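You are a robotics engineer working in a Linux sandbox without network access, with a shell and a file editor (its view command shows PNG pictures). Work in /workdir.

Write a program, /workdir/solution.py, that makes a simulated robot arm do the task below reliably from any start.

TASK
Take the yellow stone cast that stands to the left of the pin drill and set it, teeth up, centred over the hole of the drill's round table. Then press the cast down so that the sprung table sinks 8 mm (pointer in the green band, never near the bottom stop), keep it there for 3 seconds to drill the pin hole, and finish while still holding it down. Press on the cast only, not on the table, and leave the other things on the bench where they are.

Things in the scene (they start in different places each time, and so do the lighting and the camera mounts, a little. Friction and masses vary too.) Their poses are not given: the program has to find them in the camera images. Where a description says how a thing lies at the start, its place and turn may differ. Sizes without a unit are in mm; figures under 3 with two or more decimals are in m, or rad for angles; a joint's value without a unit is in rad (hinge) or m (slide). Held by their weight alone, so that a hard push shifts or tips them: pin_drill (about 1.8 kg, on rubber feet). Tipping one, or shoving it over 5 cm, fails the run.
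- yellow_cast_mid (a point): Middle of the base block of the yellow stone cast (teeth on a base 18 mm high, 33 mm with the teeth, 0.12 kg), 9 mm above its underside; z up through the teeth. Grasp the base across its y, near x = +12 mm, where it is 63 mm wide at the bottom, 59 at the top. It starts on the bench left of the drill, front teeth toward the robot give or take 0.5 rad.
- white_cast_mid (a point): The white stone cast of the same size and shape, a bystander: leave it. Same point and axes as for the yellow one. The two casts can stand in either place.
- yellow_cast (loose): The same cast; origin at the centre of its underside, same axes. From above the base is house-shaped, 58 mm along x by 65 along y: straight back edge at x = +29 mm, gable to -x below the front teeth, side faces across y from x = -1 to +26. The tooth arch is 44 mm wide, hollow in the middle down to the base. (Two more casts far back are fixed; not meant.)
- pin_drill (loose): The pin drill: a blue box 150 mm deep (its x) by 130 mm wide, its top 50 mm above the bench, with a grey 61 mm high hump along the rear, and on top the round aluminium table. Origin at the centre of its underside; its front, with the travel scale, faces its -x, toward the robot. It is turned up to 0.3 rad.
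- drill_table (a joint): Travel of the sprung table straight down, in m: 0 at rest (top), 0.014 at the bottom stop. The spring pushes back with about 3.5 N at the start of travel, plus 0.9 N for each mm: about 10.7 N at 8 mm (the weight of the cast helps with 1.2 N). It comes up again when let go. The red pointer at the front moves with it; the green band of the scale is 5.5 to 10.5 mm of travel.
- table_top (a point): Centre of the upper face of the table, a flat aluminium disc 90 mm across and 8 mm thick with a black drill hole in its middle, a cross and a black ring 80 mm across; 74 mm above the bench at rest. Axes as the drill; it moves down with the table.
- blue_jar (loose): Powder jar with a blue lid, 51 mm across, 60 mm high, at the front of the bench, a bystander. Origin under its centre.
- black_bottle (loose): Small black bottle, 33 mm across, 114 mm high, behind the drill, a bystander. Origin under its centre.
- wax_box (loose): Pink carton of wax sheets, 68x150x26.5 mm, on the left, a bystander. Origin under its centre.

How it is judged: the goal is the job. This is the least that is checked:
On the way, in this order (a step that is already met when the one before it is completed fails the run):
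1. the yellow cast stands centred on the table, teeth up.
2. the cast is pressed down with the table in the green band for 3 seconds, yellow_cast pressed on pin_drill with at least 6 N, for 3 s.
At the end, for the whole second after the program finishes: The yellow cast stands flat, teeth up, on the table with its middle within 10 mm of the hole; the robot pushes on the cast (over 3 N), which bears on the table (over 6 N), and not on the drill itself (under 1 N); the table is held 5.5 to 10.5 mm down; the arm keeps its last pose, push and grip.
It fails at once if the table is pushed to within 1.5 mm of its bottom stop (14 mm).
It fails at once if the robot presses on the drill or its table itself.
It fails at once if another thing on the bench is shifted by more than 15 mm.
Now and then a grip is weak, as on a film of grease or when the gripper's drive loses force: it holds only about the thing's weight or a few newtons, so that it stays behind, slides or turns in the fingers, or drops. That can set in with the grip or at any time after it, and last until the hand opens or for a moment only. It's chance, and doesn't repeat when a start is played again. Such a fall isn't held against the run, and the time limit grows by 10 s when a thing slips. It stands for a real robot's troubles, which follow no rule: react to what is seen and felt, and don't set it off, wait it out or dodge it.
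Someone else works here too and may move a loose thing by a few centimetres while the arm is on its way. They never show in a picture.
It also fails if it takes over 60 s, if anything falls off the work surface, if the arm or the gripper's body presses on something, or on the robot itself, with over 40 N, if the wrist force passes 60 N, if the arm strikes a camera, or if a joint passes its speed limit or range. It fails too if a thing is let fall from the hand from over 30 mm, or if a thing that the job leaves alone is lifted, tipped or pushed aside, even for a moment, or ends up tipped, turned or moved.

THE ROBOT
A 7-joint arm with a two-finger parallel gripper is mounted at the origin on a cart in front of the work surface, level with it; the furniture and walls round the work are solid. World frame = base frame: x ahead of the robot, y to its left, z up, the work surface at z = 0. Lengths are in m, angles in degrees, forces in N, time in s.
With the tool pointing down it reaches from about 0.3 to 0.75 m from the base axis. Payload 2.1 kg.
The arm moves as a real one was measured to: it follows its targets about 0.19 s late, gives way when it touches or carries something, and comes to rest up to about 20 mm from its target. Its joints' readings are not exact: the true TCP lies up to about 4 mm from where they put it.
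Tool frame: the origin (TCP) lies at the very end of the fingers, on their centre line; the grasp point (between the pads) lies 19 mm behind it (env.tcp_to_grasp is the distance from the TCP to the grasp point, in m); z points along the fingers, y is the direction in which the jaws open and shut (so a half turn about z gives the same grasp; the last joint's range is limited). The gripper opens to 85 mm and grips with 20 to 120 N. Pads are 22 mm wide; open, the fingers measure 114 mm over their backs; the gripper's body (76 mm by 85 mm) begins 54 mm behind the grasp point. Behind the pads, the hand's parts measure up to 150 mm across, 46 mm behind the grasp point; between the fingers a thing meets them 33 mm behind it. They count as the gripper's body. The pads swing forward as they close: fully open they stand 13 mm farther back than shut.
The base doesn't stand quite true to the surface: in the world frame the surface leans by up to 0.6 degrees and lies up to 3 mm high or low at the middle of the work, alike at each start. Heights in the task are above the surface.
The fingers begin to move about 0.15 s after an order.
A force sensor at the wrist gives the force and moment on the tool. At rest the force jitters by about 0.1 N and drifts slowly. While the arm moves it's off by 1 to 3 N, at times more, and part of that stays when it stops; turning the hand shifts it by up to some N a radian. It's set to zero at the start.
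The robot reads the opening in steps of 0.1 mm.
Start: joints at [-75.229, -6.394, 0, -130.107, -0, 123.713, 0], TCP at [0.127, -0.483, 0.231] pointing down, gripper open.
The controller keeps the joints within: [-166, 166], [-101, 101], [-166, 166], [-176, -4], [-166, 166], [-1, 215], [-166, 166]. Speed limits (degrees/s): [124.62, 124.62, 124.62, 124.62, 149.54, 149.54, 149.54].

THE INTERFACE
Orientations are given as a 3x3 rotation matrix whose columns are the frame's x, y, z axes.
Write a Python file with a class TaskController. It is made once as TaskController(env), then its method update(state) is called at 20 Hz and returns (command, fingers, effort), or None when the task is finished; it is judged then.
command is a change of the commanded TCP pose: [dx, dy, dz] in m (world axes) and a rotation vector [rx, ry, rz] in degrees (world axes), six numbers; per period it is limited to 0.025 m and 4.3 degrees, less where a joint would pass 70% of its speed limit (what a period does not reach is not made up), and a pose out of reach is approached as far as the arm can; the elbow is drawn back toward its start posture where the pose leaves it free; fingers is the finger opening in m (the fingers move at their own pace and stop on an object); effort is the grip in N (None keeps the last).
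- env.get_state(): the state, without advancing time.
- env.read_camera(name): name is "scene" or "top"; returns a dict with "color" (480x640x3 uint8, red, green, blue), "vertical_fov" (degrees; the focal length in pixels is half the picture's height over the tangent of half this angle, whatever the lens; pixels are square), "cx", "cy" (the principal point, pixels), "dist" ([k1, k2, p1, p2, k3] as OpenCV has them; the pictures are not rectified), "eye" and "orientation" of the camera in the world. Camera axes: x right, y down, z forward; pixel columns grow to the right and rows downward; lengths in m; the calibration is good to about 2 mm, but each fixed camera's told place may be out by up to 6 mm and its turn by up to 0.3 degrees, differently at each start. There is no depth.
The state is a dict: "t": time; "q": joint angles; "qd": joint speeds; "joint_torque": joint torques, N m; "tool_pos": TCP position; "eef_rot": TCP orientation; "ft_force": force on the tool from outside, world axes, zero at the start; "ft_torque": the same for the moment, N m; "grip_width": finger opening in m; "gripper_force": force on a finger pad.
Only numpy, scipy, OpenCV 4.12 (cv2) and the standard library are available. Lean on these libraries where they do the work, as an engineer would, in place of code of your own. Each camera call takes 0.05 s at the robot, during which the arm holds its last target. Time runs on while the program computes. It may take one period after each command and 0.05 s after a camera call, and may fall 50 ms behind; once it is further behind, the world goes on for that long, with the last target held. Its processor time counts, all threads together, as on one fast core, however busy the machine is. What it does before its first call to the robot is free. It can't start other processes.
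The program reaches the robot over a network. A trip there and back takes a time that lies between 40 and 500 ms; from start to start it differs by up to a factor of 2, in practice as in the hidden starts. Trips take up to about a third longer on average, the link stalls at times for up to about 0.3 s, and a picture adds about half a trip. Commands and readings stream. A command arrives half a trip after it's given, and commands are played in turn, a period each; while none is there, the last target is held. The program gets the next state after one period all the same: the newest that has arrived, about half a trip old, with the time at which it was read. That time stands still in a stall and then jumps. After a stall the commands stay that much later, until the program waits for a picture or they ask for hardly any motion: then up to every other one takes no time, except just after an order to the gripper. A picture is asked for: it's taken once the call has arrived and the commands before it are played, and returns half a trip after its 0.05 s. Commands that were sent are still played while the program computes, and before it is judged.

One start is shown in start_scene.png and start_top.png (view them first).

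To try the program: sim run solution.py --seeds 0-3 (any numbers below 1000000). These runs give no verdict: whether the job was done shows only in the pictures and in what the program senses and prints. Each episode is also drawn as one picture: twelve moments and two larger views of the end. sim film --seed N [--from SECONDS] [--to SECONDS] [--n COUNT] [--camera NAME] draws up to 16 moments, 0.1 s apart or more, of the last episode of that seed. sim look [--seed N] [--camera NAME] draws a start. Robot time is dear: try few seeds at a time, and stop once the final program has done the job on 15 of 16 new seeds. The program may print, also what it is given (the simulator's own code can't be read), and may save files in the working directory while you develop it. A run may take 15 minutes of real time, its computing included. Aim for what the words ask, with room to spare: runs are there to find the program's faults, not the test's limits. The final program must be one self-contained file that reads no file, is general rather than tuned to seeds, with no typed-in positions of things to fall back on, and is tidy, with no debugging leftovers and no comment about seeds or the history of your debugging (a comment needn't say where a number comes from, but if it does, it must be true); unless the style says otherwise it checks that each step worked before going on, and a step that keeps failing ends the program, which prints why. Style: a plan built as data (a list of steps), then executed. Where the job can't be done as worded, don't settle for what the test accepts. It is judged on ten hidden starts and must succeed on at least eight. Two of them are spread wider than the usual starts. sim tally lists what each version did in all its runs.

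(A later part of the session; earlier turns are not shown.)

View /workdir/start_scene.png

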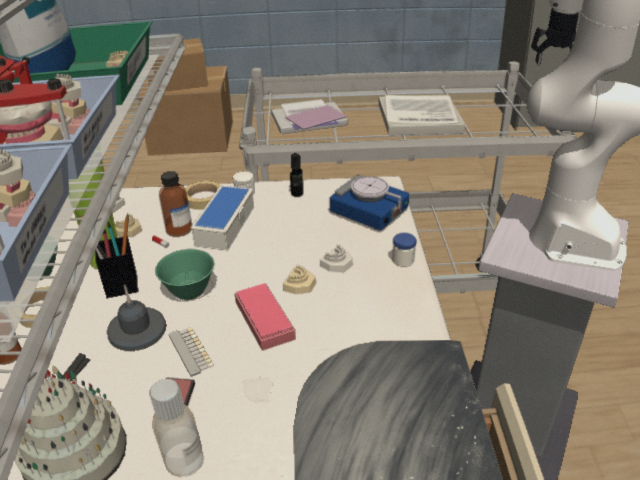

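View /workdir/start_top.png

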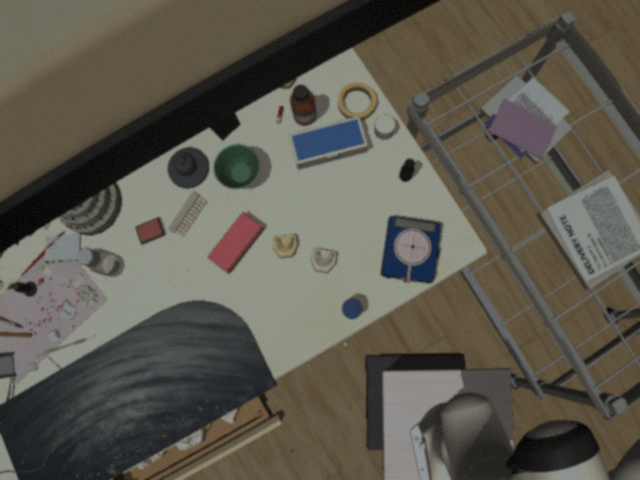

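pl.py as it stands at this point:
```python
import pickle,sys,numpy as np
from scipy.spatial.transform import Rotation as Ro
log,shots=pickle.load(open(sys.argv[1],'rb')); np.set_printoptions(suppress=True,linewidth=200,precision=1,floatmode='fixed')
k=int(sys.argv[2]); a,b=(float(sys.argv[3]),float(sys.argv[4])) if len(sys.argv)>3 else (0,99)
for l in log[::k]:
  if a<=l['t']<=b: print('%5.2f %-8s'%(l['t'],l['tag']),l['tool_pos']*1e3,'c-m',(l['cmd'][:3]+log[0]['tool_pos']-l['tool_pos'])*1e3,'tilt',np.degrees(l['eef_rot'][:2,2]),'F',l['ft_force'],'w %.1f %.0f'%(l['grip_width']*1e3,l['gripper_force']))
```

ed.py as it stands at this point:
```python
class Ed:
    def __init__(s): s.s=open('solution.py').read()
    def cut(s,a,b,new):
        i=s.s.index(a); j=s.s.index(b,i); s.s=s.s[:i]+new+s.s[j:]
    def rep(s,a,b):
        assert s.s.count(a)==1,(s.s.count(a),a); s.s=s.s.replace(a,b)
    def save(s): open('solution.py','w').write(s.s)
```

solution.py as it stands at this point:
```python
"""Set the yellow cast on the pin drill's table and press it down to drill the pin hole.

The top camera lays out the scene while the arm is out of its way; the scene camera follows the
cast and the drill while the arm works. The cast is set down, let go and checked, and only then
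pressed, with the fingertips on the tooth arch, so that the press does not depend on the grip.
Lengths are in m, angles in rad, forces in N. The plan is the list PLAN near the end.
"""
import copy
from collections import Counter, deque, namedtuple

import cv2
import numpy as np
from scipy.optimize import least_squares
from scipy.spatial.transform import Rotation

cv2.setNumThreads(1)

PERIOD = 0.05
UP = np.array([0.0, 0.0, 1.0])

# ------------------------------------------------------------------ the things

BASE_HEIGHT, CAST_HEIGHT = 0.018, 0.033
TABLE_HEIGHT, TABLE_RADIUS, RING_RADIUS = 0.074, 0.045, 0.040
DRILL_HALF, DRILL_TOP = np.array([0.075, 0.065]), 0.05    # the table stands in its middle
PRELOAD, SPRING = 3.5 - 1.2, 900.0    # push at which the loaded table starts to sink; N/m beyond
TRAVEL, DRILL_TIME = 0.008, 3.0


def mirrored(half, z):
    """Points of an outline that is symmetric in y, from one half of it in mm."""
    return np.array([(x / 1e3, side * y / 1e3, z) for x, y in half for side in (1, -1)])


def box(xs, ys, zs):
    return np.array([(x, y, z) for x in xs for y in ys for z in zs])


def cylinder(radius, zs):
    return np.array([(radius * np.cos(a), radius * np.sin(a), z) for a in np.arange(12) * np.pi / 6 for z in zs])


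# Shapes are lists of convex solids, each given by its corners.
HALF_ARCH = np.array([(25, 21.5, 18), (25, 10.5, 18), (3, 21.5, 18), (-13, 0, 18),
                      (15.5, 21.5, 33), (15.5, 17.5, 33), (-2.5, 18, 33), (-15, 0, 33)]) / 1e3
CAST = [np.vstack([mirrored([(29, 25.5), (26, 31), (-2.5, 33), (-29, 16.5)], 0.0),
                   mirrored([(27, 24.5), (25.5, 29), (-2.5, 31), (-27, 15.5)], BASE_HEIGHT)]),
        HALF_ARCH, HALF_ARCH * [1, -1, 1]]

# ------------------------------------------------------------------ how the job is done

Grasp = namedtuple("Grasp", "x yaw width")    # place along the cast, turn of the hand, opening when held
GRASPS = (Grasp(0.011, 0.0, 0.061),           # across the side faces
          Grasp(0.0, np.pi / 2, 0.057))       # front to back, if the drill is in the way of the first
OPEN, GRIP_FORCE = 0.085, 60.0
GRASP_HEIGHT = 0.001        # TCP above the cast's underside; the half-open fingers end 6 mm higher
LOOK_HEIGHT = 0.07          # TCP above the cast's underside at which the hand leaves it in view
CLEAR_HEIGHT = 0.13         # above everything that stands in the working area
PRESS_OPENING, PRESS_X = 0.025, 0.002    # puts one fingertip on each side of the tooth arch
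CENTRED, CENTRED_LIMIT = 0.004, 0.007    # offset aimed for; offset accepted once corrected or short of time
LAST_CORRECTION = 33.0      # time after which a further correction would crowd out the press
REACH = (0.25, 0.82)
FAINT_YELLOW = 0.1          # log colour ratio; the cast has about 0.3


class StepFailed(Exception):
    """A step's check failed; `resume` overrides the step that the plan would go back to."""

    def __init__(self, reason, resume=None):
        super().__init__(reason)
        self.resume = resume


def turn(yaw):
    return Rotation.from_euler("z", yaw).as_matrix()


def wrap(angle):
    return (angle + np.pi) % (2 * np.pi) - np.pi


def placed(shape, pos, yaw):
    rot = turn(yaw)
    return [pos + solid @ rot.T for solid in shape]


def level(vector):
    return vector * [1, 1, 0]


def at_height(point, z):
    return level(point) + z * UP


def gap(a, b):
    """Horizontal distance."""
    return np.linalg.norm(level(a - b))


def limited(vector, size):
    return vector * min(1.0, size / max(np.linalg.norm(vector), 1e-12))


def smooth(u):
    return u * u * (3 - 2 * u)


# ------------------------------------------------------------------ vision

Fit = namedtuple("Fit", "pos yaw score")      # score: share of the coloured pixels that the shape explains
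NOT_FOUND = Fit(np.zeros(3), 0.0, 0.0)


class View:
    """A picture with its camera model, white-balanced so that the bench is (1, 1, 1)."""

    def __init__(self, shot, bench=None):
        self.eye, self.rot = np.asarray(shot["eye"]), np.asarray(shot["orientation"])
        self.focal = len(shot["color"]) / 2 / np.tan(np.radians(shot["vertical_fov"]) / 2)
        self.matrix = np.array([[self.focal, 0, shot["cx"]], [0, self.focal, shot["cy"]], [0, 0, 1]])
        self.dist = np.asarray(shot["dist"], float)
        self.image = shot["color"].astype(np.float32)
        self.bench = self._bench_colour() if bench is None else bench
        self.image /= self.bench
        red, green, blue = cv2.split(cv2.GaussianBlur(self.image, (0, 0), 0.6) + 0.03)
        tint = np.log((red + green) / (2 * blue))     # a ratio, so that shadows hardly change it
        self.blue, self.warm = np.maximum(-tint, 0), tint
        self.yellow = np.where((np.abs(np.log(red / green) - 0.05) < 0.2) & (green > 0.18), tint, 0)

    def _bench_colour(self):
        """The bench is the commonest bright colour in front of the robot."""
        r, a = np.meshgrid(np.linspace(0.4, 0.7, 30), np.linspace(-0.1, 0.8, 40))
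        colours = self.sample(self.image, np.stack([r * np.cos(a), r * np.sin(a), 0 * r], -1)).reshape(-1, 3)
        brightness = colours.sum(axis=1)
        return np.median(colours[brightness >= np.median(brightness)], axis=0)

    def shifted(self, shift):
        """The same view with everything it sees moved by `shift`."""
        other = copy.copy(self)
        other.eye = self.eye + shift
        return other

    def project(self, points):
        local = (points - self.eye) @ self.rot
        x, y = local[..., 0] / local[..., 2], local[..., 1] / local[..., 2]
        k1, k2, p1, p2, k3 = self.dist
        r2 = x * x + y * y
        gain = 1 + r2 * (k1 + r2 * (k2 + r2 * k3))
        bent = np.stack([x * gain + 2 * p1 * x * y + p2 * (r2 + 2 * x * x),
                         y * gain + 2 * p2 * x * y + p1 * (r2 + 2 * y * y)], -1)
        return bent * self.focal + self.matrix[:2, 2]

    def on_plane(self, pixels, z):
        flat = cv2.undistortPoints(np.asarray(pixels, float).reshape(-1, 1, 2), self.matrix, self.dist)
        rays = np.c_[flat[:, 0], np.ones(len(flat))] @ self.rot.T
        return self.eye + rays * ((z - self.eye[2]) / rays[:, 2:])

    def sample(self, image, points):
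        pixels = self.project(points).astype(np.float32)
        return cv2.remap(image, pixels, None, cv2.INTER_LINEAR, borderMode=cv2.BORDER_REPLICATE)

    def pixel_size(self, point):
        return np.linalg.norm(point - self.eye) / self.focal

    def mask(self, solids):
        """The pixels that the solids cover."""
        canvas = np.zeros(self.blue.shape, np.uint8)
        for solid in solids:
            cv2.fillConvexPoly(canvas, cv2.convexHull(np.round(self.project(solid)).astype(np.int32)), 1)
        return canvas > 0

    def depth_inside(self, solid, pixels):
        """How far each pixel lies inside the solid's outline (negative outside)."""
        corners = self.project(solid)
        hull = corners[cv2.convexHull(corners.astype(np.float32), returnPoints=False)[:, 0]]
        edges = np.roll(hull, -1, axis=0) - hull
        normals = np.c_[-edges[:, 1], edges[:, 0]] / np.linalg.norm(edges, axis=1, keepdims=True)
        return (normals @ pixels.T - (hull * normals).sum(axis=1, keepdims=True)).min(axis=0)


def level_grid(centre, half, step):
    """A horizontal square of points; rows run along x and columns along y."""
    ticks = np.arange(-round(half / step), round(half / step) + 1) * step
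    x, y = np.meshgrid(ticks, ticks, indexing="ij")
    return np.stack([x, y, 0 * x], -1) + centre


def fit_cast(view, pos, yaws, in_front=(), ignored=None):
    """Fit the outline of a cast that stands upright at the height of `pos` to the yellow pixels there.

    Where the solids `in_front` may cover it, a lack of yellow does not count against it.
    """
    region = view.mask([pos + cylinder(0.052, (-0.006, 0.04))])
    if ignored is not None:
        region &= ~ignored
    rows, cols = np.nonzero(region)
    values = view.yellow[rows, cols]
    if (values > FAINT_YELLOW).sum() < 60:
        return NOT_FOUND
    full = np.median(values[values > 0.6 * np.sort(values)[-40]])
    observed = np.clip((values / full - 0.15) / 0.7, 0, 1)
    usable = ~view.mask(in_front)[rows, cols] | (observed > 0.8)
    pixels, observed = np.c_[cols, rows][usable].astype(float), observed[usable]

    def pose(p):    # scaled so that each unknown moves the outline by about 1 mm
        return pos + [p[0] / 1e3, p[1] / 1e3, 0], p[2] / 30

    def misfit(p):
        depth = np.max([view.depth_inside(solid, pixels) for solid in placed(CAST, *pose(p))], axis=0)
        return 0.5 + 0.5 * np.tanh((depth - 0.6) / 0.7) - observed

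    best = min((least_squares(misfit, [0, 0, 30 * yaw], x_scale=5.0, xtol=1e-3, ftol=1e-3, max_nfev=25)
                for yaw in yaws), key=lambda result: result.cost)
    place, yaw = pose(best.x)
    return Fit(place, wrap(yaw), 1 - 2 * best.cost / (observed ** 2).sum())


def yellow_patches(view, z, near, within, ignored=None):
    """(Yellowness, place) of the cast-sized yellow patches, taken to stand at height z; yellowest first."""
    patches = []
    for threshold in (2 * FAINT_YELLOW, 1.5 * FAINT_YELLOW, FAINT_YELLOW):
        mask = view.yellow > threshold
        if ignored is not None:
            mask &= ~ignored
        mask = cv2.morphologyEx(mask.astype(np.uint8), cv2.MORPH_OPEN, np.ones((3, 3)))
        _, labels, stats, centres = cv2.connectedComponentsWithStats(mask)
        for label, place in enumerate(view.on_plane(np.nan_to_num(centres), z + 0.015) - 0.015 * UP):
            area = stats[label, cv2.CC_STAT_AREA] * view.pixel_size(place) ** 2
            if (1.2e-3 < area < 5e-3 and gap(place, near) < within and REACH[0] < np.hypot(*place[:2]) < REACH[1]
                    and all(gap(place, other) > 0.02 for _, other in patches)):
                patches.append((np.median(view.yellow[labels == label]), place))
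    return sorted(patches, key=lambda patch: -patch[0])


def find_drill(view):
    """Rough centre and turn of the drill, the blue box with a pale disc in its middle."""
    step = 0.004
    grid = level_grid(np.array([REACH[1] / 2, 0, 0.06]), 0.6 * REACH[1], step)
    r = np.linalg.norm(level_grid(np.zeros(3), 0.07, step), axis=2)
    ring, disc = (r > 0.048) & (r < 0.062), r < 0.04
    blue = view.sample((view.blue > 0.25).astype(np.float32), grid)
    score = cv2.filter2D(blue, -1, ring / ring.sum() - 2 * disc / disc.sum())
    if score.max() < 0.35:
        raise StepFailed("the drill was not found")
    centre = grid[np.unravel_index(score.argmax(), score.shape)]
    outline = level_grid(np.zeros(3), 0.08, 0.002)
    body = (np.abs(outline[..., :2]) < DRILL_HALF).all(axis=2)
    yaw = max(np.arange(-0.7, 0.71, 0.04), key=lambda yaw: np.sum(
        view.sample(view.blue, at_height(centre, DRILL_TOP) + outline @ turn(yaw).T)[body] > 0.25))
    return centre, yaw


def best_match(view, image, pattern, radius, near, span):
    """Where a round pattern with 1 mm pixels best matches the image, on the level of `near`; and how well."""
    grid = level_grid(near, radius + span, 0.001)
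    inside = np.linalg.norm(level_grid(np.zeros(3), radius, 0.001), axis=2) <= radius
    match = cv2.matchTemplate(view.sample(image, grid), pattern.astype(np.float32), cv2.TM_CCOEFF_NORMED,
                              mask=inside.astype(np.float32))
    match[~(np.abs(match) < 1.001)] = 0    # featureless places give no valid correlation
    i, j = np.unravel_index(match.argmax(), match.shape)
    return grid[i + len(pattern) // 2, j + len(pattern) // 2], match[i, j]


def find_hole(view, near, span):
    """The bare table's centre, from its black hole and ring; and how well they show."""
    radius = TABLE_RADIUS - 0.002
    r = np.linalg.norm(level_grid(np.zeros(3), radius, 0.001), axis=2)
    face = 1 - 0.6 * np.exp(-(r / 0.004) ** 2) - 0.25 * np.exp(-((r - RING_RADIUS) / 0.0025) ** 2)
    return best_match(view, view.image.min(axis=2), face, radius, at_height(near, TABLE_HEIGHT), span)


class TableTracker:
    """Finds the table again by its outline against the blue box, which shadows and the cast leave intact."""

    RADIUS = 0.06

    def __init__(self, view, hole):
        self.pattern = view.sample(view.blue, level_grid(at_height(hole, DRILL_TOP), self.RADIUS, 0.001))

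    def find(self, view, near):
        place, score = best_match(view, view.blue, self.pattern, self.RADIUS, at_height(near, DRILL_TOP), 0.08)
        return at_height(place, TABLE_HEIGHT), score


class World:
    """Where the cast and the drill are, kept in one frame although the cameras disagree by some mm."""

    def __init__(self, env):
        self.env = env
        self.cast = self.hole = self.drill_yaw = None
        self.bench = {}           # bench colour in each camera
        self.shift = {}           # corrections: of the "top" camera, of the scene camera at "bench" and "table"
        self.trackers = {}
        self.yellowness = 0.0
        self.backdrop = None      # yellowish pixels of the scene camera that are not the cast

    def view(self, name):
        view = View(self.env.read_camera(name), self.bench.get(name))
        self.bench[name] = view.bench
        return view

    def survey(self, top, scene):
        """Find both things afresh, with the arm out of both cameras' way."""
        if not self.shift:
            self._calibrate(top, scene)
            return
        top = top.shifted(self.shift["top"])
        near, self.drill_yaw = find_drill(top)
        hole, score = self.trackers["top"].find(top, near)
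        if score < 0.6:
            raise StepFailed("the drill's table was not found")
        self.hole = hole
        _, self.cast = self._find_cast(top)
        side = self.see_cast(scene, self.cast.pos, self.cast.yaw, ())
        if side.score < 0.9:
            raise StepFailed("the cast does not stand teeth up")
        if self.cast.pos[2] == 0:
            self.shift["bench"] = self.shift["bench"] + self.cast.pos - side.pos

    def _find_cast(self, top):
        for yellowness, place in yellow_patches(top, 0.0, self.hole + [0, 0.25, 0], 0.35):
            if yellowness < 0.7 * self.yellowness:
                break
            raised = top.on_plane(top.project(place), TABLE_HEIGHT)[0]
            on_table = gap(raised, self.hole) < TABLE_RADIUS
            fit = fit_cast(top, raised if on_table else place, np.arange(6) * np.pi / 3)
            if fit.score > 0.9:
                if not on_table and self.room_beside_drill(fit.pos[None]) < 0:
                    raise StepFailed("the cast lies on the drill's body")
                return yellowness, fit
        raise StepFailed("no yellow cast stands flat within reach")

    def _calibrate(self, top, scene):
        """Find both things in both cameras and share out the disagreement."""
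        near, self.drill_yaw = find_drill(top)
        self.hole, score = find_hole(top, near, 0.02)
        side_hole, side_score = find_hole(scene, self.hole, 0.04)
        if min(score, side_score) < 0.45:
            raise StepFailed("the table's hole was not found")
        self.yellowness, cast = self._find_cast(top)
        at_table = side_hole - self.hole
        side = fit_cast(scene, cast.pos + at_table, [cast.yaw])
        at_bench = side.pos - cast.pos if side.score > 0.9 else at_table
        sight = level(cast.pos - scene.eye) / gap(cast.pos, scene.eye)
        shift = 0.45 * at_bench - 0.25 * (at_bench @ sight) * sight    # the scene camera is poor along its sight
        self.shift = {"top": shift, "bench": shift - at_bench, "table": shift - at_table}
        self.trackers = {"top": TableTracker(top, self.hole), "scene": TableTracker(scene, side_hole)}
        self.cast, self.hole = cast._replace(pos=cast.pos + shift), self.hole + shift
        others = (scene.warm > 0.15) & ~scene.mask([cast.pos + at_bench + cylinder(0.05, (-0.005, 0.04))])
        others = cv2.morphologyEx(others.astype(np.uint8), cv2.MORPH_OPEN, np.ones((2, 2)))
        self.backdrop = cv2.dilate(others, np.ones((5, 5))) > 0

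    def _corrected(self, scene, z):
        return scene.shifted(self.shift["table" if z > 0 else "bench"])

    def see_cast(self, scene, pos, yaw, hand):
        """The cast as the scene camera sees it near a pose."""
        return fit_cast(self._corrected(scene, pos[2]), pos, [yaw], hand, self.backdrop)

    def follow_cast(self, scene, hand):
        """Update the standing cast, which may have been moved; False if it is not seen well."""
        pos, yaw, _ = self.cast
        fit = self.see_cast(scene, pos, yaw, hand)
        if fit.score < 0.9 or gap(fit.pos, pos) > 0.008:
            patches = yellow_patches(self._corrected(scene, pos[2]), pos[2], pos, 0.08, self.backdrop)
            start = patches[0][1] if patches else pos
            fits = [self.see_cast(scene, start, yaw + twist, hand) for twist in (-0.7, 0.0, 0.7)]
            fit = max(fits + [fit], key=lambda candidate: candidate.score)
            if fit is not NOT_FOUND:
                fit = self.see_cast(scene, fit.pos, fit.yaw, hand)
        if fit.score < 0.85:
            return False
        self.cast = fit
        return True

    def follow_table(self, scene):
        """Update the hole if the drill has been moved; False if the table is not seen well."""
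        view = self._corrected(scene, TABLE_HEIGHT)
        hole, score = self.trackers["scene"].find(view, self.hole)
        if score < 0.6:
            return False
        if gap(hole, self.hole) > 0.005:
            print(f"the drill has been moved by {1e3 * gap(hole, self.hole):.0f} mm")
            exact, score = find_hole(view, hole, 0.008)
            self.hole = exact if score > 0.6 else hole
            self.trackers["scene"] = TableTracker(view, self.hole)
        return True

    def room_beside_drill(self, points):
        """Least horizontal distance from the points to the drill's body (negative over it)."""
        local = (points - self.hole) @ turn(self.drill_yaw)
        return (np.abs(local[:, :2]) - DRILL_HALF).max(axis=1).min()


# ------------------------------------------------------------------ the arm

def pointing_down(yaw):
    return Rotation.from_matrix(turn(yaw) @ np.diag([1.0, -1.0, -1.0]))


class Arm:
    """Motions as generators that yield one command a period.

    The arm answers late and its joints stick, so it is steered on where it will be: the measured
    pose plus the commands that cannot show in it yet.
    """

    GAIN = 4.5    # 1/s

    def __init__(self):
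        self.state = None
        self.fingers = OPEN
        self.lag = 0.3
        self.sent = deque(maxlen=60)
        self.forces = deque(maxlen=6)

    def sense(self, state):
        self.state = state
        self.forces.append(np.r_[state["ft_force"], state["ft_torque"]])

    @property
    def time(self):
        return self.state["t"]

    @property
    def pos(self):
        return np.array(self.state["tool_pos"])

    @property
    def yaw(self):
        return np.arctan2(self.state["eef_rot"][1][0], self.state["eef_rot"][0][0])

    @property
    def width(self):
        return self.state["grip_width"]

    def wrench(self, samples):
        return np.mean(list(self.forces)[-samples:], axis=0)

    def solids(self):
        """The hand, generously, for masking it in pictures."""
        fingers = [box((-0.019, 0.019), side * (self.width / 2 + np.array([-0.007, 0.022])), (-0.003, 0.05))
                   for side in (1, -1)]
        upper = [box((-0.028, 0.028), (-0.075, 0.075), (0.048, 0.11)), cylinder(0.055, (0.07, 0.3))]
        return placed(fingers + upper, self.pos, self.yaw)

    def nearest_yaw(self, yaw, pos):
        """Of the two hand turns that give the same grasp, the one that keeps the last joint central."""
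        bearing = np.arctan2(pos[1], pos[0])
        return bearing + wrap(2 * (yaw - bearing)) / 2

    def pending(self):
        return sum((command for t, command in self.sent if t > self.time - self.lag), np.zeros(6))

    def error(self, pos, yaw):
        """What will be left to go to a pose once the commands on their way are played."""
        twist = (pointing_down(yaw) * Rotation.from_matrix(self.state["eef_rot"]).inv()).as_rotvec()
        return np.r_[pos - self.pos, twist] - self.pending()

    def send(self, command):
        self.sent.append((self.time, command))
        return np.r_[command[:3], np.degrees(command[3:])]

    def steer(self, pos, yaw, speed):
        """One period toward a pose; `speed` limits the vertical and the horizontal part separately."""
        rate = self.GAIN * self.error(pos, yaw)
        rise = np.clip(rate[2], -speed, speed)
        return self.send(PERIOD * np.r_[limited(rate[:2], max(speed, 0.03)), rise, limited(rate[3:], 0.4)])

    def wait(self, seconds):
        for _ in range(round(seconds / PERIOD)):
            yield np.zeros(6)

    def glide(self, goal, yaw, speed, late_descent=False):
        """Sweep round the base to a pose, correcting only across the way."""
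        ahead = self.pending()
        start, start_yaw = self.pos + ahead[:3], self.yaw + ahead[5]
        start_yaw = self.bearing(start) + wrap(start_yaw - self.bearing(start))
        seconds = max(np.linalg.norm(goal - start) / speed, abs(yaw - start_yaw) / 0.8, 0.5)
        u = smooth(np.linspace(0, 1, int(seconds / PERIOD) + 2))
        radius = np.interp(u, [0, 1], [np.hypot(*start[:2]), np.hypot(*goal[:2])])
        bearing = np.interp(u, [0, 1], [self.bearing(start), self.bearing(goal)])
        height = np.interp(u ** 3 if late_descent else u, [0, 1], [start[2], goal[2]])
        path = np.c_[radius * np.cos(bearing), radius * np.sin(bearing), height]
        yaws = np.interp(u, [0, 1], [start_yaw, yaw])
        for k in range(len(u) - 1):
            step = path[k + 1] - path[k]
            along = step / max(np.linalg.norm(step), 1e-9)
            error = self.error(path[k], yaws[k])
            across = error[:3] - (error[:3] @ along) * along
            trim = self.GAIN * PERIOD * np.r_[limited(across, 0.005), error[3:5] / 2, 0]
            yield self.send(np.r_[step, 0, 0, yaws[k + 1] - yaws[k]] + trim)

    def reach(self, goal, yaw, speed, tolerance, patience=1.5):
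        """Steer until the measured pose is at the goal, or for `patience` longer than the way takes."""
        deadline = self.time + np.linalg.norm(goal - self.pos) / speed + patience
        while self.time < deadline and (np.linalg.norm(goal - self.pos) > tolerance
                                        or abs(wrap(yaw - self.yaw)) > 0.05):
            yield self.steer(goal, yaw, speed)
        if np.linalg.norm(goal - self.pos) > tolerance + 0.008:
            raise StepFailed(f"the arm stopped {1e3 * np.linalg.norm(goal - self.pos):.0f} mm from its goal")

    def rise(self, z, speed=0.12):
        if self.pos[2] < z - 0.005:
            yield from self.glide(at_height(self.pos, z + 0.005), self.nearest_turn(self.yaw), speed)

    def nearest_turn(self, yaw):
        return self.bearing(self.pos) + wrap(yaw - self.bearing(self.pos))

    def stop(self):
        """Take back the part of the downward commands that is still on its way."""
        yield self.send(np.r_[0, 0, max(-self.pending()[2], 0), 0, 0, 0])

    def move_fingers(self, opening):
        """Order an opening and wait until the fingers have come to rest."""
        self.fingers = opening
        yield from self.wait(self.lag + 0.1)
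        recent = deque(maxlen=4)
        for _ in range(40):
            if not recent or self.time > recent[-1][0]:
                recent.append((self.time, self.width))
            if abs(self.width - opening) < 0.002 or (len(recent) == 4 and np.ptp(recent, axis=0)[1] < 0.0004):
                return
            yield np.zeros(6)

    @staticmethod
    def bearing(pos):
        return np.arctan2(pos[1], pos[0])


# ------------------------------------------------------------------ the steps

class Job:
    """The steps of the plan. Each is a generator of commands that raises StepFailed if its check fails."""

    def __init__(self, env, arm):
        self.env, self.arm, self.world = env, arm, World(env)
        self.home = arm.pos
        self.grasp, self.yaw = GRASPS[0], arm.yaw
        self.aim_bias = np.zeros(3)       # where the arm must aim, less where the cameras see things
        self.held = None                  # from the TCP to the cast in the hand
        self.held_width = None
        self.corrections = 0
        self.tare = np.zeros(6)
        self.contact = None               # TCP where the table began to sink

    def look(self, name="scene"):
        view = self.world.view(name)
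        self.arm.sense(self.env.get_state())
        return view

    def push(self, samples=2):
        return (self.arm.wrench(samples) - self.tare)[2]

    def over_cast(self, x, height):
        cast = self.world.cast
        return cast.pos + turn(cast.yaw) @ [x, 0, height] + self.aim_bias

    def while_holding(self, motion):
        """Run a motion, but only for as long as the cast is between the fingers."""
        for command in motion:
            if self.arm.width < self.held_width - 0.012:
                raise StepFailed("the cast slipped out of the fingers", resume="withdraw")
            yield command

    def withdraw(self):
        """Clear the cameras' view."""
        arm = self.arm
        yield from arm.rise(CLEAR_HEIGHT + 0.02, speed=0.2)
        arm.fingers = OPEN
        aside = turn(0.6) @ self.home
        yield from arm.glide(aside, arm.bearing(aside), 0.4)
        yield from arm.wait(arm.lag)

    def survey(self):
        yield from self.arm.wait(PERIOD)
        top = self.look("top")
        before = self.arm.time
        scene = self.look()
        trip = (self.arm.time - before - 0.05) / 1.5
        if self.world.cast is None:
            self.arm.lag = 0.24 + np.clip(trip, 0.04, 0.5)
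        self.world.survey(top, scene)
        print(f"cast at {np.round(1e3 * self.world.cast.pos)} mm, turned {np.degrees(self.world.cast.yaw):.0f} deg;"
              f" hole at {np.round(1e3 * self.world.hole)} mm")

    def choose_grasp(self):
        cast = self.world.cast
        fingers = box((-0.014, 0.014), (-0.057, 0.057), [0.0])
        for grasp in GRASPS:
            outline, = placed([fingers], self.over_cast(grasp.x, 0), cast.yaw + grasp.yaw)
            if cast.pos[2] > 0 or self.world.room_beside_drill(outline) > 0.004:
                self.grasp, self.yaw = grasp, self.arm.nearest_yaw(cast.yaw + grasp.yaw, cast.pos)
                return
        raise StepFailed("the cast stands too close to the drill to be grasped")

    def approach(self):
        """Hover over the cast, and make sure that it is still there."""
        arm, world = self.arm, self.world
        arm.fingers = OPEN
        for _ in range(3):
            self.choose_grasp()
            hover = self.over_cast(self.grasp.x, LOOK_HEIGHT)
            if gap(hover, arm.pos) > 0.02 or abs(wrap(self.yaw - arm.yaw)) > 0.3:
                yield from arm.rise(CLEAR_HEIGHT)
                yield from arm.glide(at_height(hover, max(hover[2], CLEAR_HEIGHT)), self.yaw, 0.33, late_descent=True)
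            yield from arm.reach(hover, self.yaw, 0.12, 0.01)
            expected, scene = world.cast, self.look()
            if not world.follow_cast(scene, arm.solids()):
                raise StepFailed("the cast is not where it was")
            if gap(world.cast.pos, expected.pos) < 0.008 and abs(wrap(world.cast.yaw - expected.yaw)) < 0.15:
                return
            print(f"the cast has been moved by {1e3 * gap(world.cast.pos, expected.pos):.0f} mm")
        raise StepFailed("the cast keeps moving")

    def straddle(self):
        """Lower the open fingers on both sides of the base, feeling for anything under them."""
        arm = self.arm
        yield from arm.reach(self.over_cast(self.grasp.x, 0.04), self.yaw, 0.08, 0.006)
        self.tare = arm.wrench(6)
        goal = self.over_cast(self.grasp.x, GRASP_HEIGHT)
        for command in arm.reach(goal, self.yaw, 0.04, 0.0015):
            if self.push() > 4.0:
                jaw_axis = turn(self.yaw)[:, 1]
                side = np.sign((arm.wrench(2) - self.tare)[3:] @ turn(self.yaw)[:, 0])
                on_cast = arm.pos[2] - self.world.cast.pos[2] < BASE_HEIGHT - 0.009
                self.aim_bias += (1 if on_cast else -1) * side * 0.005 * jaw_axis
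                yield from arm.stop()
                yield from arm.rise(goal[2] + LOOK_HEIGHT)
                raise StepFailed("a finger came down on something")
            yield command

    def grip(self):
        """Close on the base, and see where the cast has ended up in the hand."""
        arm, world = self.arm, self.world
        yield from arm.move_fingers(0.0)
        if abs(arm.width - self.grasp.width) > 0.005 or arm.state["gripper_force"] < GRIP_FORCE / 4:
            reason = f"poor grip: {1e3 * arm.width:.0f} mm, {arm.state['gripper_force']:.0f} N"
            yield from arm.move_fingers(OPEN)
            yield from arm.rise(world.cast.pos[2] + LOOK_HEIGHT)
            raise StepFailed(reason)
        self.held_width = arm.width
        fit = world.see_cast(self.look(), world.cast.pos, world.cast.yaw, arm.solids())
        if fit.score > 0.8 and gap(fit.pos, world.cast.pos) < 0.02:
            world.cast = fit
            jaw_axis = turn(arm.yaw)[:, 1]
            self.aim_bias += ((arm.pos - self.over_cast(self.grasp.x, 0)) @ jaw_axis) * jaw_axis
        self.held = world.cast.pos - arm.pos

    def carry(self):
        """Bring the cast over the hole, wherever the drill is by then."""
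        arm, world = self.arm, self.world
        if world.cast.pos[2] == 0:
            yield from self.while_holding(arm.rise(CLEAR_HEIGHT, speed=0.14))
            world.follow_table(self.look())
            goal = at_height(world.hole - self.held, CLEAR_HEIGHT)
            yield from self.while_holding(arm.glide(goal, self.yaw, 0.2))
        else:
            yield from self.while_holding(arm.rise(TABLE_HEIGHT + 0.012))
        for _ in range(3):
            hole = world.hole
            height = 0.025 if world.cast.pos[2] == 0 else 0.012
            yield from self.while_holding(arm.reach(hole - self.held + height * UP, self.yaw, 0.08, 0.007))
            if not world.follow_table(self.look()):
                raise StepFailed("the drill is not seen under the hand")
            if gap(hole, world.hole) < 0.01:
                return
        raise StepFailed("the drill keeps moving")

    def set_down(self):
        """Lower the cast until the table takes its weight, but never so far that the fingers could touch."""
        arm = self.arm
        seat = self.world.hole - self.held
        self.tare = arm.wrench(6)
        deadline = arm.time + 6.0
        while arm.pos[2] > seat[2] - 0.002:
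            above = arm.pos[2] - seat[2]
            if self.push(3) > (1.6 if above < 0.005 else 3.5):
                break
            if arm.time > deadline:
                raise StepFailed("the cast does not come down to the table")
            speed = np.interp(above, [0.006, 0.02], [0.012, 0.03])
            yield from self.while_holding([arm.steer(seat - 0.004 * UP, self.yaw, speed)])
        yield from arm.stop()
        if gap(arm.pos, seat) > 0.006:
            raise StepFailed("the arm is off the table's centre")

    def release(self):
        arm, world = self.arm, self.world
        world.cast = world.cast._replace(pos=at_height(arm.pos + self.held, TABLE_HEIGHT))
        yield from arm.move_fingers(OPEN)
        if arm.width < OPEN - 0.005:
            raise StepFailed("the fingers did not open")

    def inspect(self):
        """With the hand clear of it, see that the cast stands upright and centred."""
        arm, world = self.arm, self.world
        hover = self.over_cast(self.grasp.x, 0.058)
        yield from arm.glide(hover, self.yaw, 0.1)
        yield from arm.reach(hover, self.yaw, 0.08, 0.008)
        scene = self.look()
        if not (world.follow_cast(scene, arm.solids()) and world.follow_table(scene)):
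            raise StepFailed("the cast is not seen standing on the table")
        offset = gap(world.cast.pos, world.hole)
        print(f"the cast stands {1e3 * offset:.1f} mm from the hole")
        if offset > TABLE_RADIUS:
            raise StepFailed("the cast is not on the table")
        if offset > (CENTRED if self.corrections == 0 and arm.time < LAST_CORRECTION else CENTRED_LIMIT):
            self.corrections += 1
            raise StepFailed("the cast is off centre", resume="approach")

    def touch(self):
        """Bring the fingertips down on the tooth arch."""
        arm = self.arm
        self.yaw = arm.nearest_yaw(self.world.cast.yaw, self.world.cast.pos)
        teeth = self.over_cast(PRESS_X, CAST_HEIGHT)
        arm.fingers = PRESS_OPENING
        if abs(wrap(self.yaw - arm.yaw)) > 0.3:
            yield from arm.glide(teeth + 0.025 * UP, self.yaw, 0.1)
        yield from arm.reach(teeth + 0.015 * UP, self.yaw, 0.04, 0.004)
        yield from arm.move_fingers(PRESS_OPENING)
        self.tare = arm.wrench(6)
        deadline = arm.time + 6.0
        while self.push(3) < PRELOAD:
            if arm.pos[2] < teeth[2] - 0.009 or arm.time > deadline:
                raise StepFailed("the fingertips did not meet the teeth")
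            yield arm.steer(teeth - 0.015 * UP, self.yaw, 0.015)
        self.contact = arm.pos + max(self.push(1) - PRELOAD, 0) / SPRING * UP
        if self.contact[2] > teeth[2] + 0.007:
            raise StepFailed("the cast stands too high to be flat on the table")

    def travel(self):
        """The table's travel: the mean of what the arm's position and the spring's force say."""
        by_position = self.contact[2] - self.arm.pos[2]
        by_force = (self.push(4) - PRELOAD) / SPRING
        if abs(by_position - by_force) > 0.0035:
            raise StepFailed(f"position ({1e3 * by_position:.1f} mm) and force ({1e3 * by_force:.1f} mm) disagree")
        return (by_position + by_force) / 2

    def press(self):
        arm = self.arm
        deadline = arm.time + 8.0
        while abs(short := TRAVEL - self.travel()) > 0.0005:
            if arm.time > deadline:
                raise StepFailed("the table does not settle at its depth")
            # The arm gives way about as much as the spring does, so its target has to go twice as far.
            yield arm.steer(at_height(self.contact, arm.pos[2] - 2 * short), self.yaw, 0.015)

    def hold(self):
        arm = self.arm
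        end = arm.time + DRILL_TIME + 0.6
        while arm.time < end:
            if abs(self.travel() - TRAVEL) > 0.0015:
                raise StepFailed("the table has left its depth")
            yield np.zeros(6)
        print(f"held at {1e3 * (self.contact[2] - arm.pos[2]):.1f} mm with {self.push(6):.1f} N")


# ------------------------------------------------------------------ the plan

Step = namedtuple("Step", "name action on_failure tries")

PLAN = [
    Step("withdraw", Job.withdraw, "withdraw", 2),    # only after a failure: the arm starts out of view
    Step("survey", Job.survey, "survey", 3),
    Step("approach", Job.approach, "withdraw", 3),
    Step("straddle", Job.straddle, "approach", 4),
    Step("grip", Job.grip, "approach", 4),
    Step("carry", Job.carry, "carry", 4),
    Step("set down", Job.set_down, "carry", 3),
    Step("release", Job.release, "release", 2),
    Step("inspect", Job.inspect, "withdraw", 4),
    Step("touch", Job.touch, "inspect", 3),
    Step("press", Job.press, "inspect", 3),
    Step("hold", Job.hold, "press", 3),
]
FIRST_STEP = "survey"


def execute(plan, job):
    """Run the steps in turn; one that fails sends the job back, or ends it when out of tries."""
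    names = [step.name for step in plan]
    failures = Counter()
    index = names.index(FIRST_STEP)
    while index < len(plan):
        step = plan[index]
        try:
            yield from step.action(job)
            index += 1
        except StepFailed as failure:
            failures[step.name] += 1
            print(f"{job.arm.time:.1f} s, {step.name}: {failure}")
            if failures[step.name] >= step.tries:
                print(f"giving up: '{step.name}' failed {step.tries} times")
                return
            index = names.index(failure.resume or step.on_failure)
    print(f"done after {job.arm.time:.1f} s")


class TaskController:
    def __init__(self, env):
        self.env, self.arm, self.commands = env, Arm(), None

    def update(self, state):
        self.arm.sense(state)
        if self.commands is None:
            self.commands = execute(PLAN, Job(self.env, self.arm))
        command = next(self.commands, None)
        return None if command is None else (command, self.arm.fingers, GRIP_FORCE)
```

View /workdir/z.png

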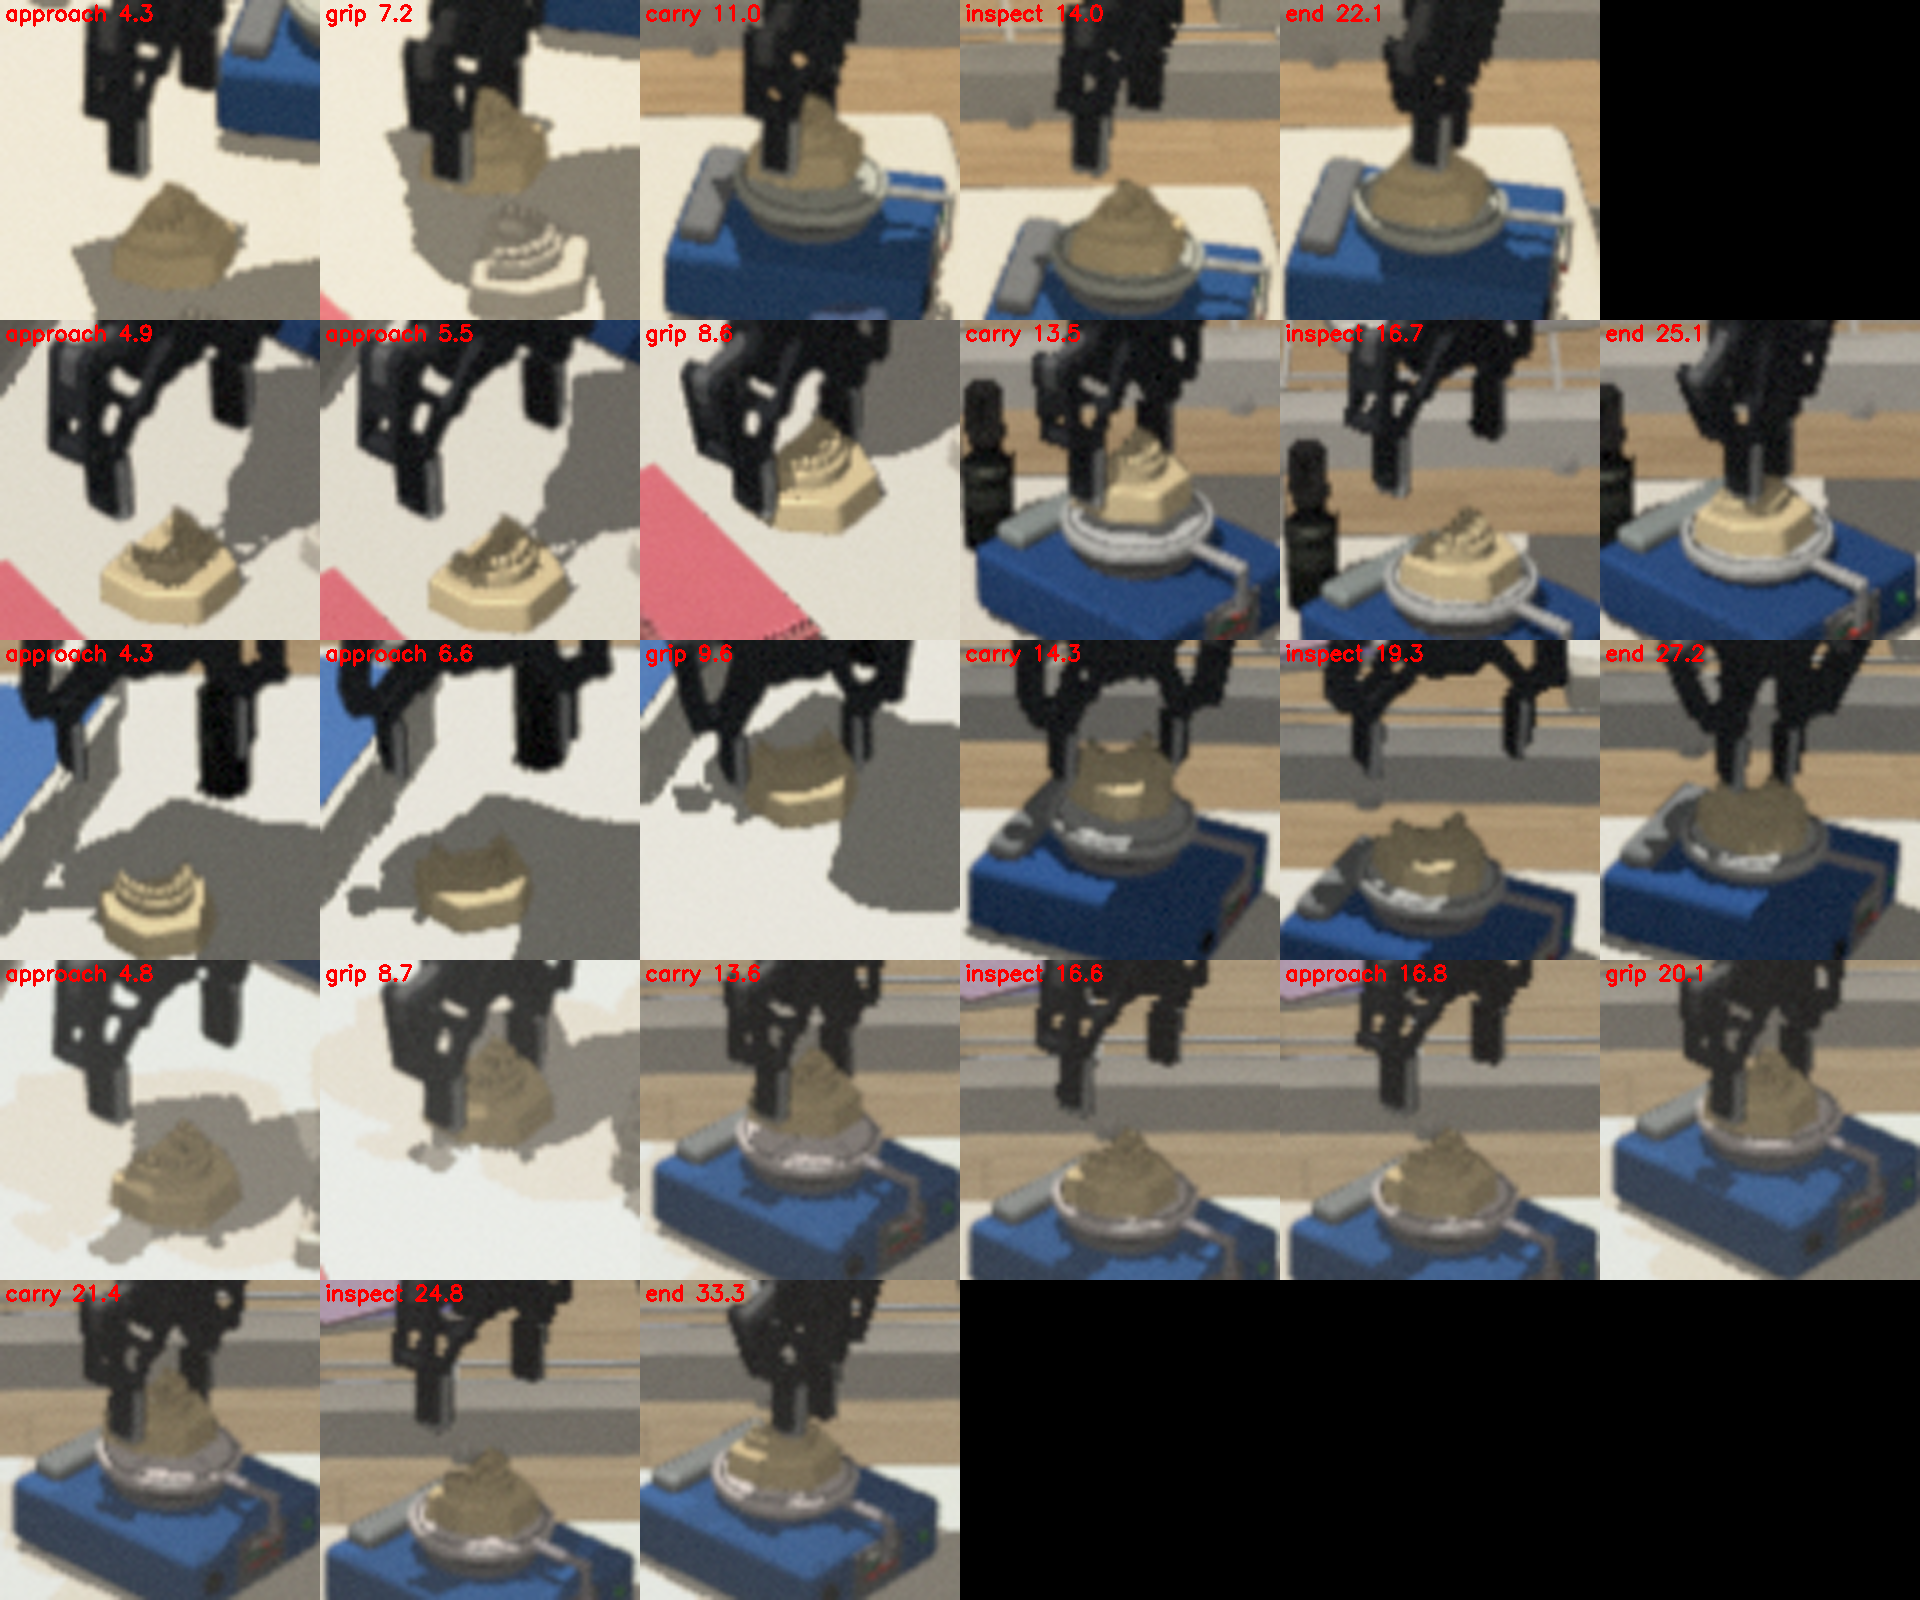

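```bash
cd /workdir; python3 pl.py data/r_25895_26522.pkl 1 14.6 15.1; sim tally; sim film --seed 4 --from 14.5 --to 15.6 --n 6 --camera scene
```

```text
14.64 set down [524.2  74.0  82.5] c-m [25.7 54.2 -9.5] tilt [0.2 0.2] F [ 0.7  0.2 -0.8] w 59.7 64
14.69 set down [524.2  74.1  81.8] c-m [26.1 54.0 -9.4] tilt [0.2 0.2] F [ 0.5  0.3 -1.2] w 59.7 64
14.75 set down [524.1  74.2  80.8] c-m [26.5 54.0 -9.0] tilt [0.2 0.2] F [ 0.9 -0.1 -1.3] w 59.7 64
14.80 set down [524.1  74.1  79.9] c-m [26.9 54.0 -8.7] tilt [0.2 0.2] F [ 0.7 -0.6 -0.7] w 59.7 64
14.86 set down [524.1  74.0  79.0] c-m [26.9 54.1 -4.0] tilt [0.1 0.2] F [-1.4  0.0  9.7] w 59.0 53
14.90 release  [524.7  73.9  79.4] c-m [26.3 54.2 -4.4] tilt [0.2 0.2] F [-0.9  0.1  6.3] w 56.6 62
14.95 release  [525.3  74.0  80.0] c-m [25.7 54.2 -5.1] tilt [0.3 0.2] F [-1.3 -0.4  6.7] w 56.4 62
15.01 release  [525.8  74.0  80.5] c-m [25.2 54.1 -5.5] tilt [0.4 0.2] F [-1.0 -0.6  6.4] w 56.4 62
15.05 release  [525.9  74.0  80.6] c-m [25.0 54.1 -5.7] tilt [0.4 0.2] F [-1.1 -0.7  6.2] w 56.4 62
version 1, cap.py: 2 runs, on seeds 0-1; peak wrist force 0 N, highest fall 0 mm, largest shift of a thing to be left alone 0 mm
version 2, exp.py: 1 runs, on seeds 0; peak wrist force 10 N, highest fall 0 mm, largest shift of a thing to be left alone 0 mm
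version 3, dev.py: 4 runs, on seeds 1-4; peak wrist force 14 N, highest fall 0 mm, largest shift of a thing to be left alone 0 mm
The program as it stands hasn't run.
picture: /workdir/pics/part_1_4.png
```

```bash
cd /workdir; python3 - <<'E'
import pickle,numpy as np
log,_=pickle.load(open('data/r_25678_26701.pkl','rb'))
a=np.mean([np.r_[l['ft_force'],l['ft_torque']] for l in log if 16<l['t']<16.7],0); b=np.mean([np.r_[l['ft_force'],l['ft_torque']] for l in log[-20:]],0); print(b-a)
from ed import Ed
e=Ed()
e.rep('OPEN, GRIP_FORCE = 0.085, 60.0','OPEN, GRIP_FORCE = 0.085, 30.0    # a hard grip would squeeze the tapered base out of the fingers\nEMPTY = 0.02                # opening below which no part of the cast can be between the fingers')
e.rep('''        for label, place in enumerate(view.on_plane(np.nan_to_num(centres), z + 0.015) - 0.015 * UP):
''','''        for label, place in enumerate(at_height(view.on_plane(np.nan_to_num(centres), z + 0.015), z)):
''')
e.rep('raised = top.on_plane(top.project(place), TABLE_HEIGHT)[0]','raised = at_height(top.on_plane(top.project(place), TABLE_HEIGHT)[0], TABLE_HEIGHT)')
e.rep('''Fit = namedtuple("Fit", "pos yaw score")      # score: share of the coloured pixels that the shape explains
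''','''class Fit(namedtuple("Fit", "pos yaw score")):
    """A pose of the cast; `score` is the share of the yellow pixels that it explains."""

    @property
    def on_table(self):
        return self.pos[2] > TABLE_HEIGHT / 2


''')
e.rep('''        if self.cast.pos[2] == 0:
''','''        if not self.cast.on_table:
''')
e.rep('"table" if z > 0 else','"table" if z > TABLE_HEIGHT / 2 else')
e.rep('if cast.pos[2] > 0 or self','if cast.on_table or self')
e.rep('''    return best_match(view, view.image.min(axis=2), face,''','''    light = view.image.min(axis=2) + 0.03
    marks = light / cv2.morphologyEx(light, cv2.MORPH_CLOSE, np.ones((5, 5)))    # drops broad shadows
    return best_match(view, marks, face,''')
e.cut('    def follow_table','    def room_beside','''    def follow_table(self, scene):
        """Update the hole if the drill has been moved; False if the table is not seen well."""
        view = self._corrected(scene, TABLE_HEIGHT)
        tracker = self.trackers["scene"]
        hole, score = tracker.find(view, self.hole)
        if score < 0.75:
            return False
        if gap(hole, self.fixed_hole) < 0.004:
            hole = self.fixed_hole
        else:
            exact, score = find_hole(view, hole, 0.008)
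            if score > 0.65:
                hole = self.fixed_hole = exact
                tracker.learn(view, hole)
        if gap(hole, self.hole) > 0.008:
            print(f"the drill has been moved by {1e3 * gap(hole, self.hole):.0f} mm")
        self.hole = hole
        return True

''')
e.rep('''    def __init__(self, view, hole):
''','''    def __init__(self, view, hole):
        self.learn(view, hole)

    def learn(self, view, hole):
''')
e.rep('''        self.bench = {}  ''','''        self.fixed_hole = None    # where the hole itself, not just the table's outline, was last seen
        self.bench = {}  ''')
e.rep('''self.hole + shift
''','''self.hole + shift
        self.fixed_hole = self.hole
''')
e.rep('''        self.held_width = None
''','')
e.rep('''        self.held_width = arm.width
''','')
e.rep('if self.arm.width < self.held_width - 0.012:','if self.arm.width < EMPTY:')
e.rep('''            if not world.follow_cast(scene, arm.solids()):
                raise StepFailed("the cast is not where it was")
''','''            world.follow_table(scene)
            if not world.follow_cast(scene, arm.solids()):
                raise StepFailed("the cast is not where it was")
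''')
e.cut('    def straddle','    def grip','''    def straddle(self):
        """Lower the open fingers on both sides of the base, feeling for anything under them."""
        arm = self.arm
        self.tare = arm.wrench(1)
        goal = self.over_cast(self.grasp.x, GRASP_HEIGHT)
        for command in arm.reach(goal, self.yaw, 0.045, 0.0015):
            if self.push() > 4.0:
                self.step_aside()
                yield from arm.stop()
                yield from arm.rise(goal[2] + LOOK_HEIGHT)
                raise StepFailed("a finger came down on something")
            yield command

    def step_aside(self):
        """Shift the aim toward the finger that is on the cast's base, or away from one that is on something taller."""
        arm = self.arm
        across, jaw_axis, _ = turn(self.yaw).T
        force, moment = np.split(arm.wrench(2) - self.tare, 2)
        side = np.sign((moment + np.cross(SENSOR_HEIGHT * UP, force)) @ across)
        on_base = arm.pos[2] - self.world.cast.pos[2] < BASE_HEIGHT / 2
        self.aim_bias += (0.008 if on_base else -0.005) * side * jaw_axis

''')
e.rep('FAINT_YELLOW = 0.1 ','SENSOR_HEIGHT = 0.17        # of the wrist sensor above the TCP\nFAINT_YELLOW = 0.1 ')
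e.cut('    def carry','    def release','''    def carry(self):
        """Bring the cast over the hole, wherever the drill is by then."""
        arm, world = self.arm, self.world
        if world.cast.on_table:
            height = 0.015
            yield from self.while_holding(arm.rise(TABLE_HEIGHT + height))
        else:
            height = 0.035
            yield from self.while_holding(arm.rise(CLEAR_HEIGHT, speed=0.14))
            world.follow_table(self.look())
            goal = at_height(world.hole - self.held, CLEAR_HEIGHT)
            yield from self.while_holding(arm.glide(goal, self.yaw, 0.2))
        for _ in range(3):
            hole = world.hole
            yield from self.while_holding(arm.reach(hole - self.held + height * UP, self.yaw, 0.08, 0.007))
            if not world.follow_table(self.look()):
                raise StepFailed("the drill is not seen under the hand")
            if gap(hole, world.hole) < 0.008:
                return
        raise StepFailed("the drill keeps moving")

    def set_down(self):
        """Lower the cast until the table takes its weight, but never so far that the fingers could touch."""
        arm = self.arm
        seat = self.world.hole - self.held
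        self.tare = arm.wrench(1)
        deadline = arm.time + 7.0
        while (above := arm.pos[2] - seat[2]) > -0.002 and arm.width > EMPTY:
            if self.push(3) > (1.6 if above < 0.005 else 3.0):
                break
            if arm.time > deadline:
                raise StepFailed("the cast does not come down to the table")
            yield arm.steer(seat - 0.004 * UP, self.yaw, np.interp(above, [0.008, 0.025], [0.012, 0.035]))
        yield from arm.stop()
        if arm.width > EMPTY and gap(arm.pos, seat) > 0.007:
            raise StepFailed("the arm is off the table's centre")

''')
e.save()
E
OMP_NUM_THREADS=1 python3 tv.py | cut -d'y' -f2 | cut -c1-50 | head -42 | column -c 200
```

```text
[-2.21757995 -0.50799791  9.24569829 -0.2045931   0.70645952 -0.0194035 ]
bash: column: command not found
Traceback (most recent call last):
  File "/workdir/tv.py", line 6, in <module>
    t0=time.time(); T,S=View(o['top']),View(o['scene']); w=World(None); w.survey(T,S); t1=time.time()
                                                                        ~~~~~~~~^^^^^
  File "/workdir/solution.py", line 320, in survey
    self._calibrate(top, scene)
    ~~~~~~~~~~~~~~~^^^^^^^^^^^^
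  File "/workdir/solution.py", line 354, in _calibrate
    raise StepFailed("the table's hole was not found")
solution.StepFailed: the table's hole was not found
```

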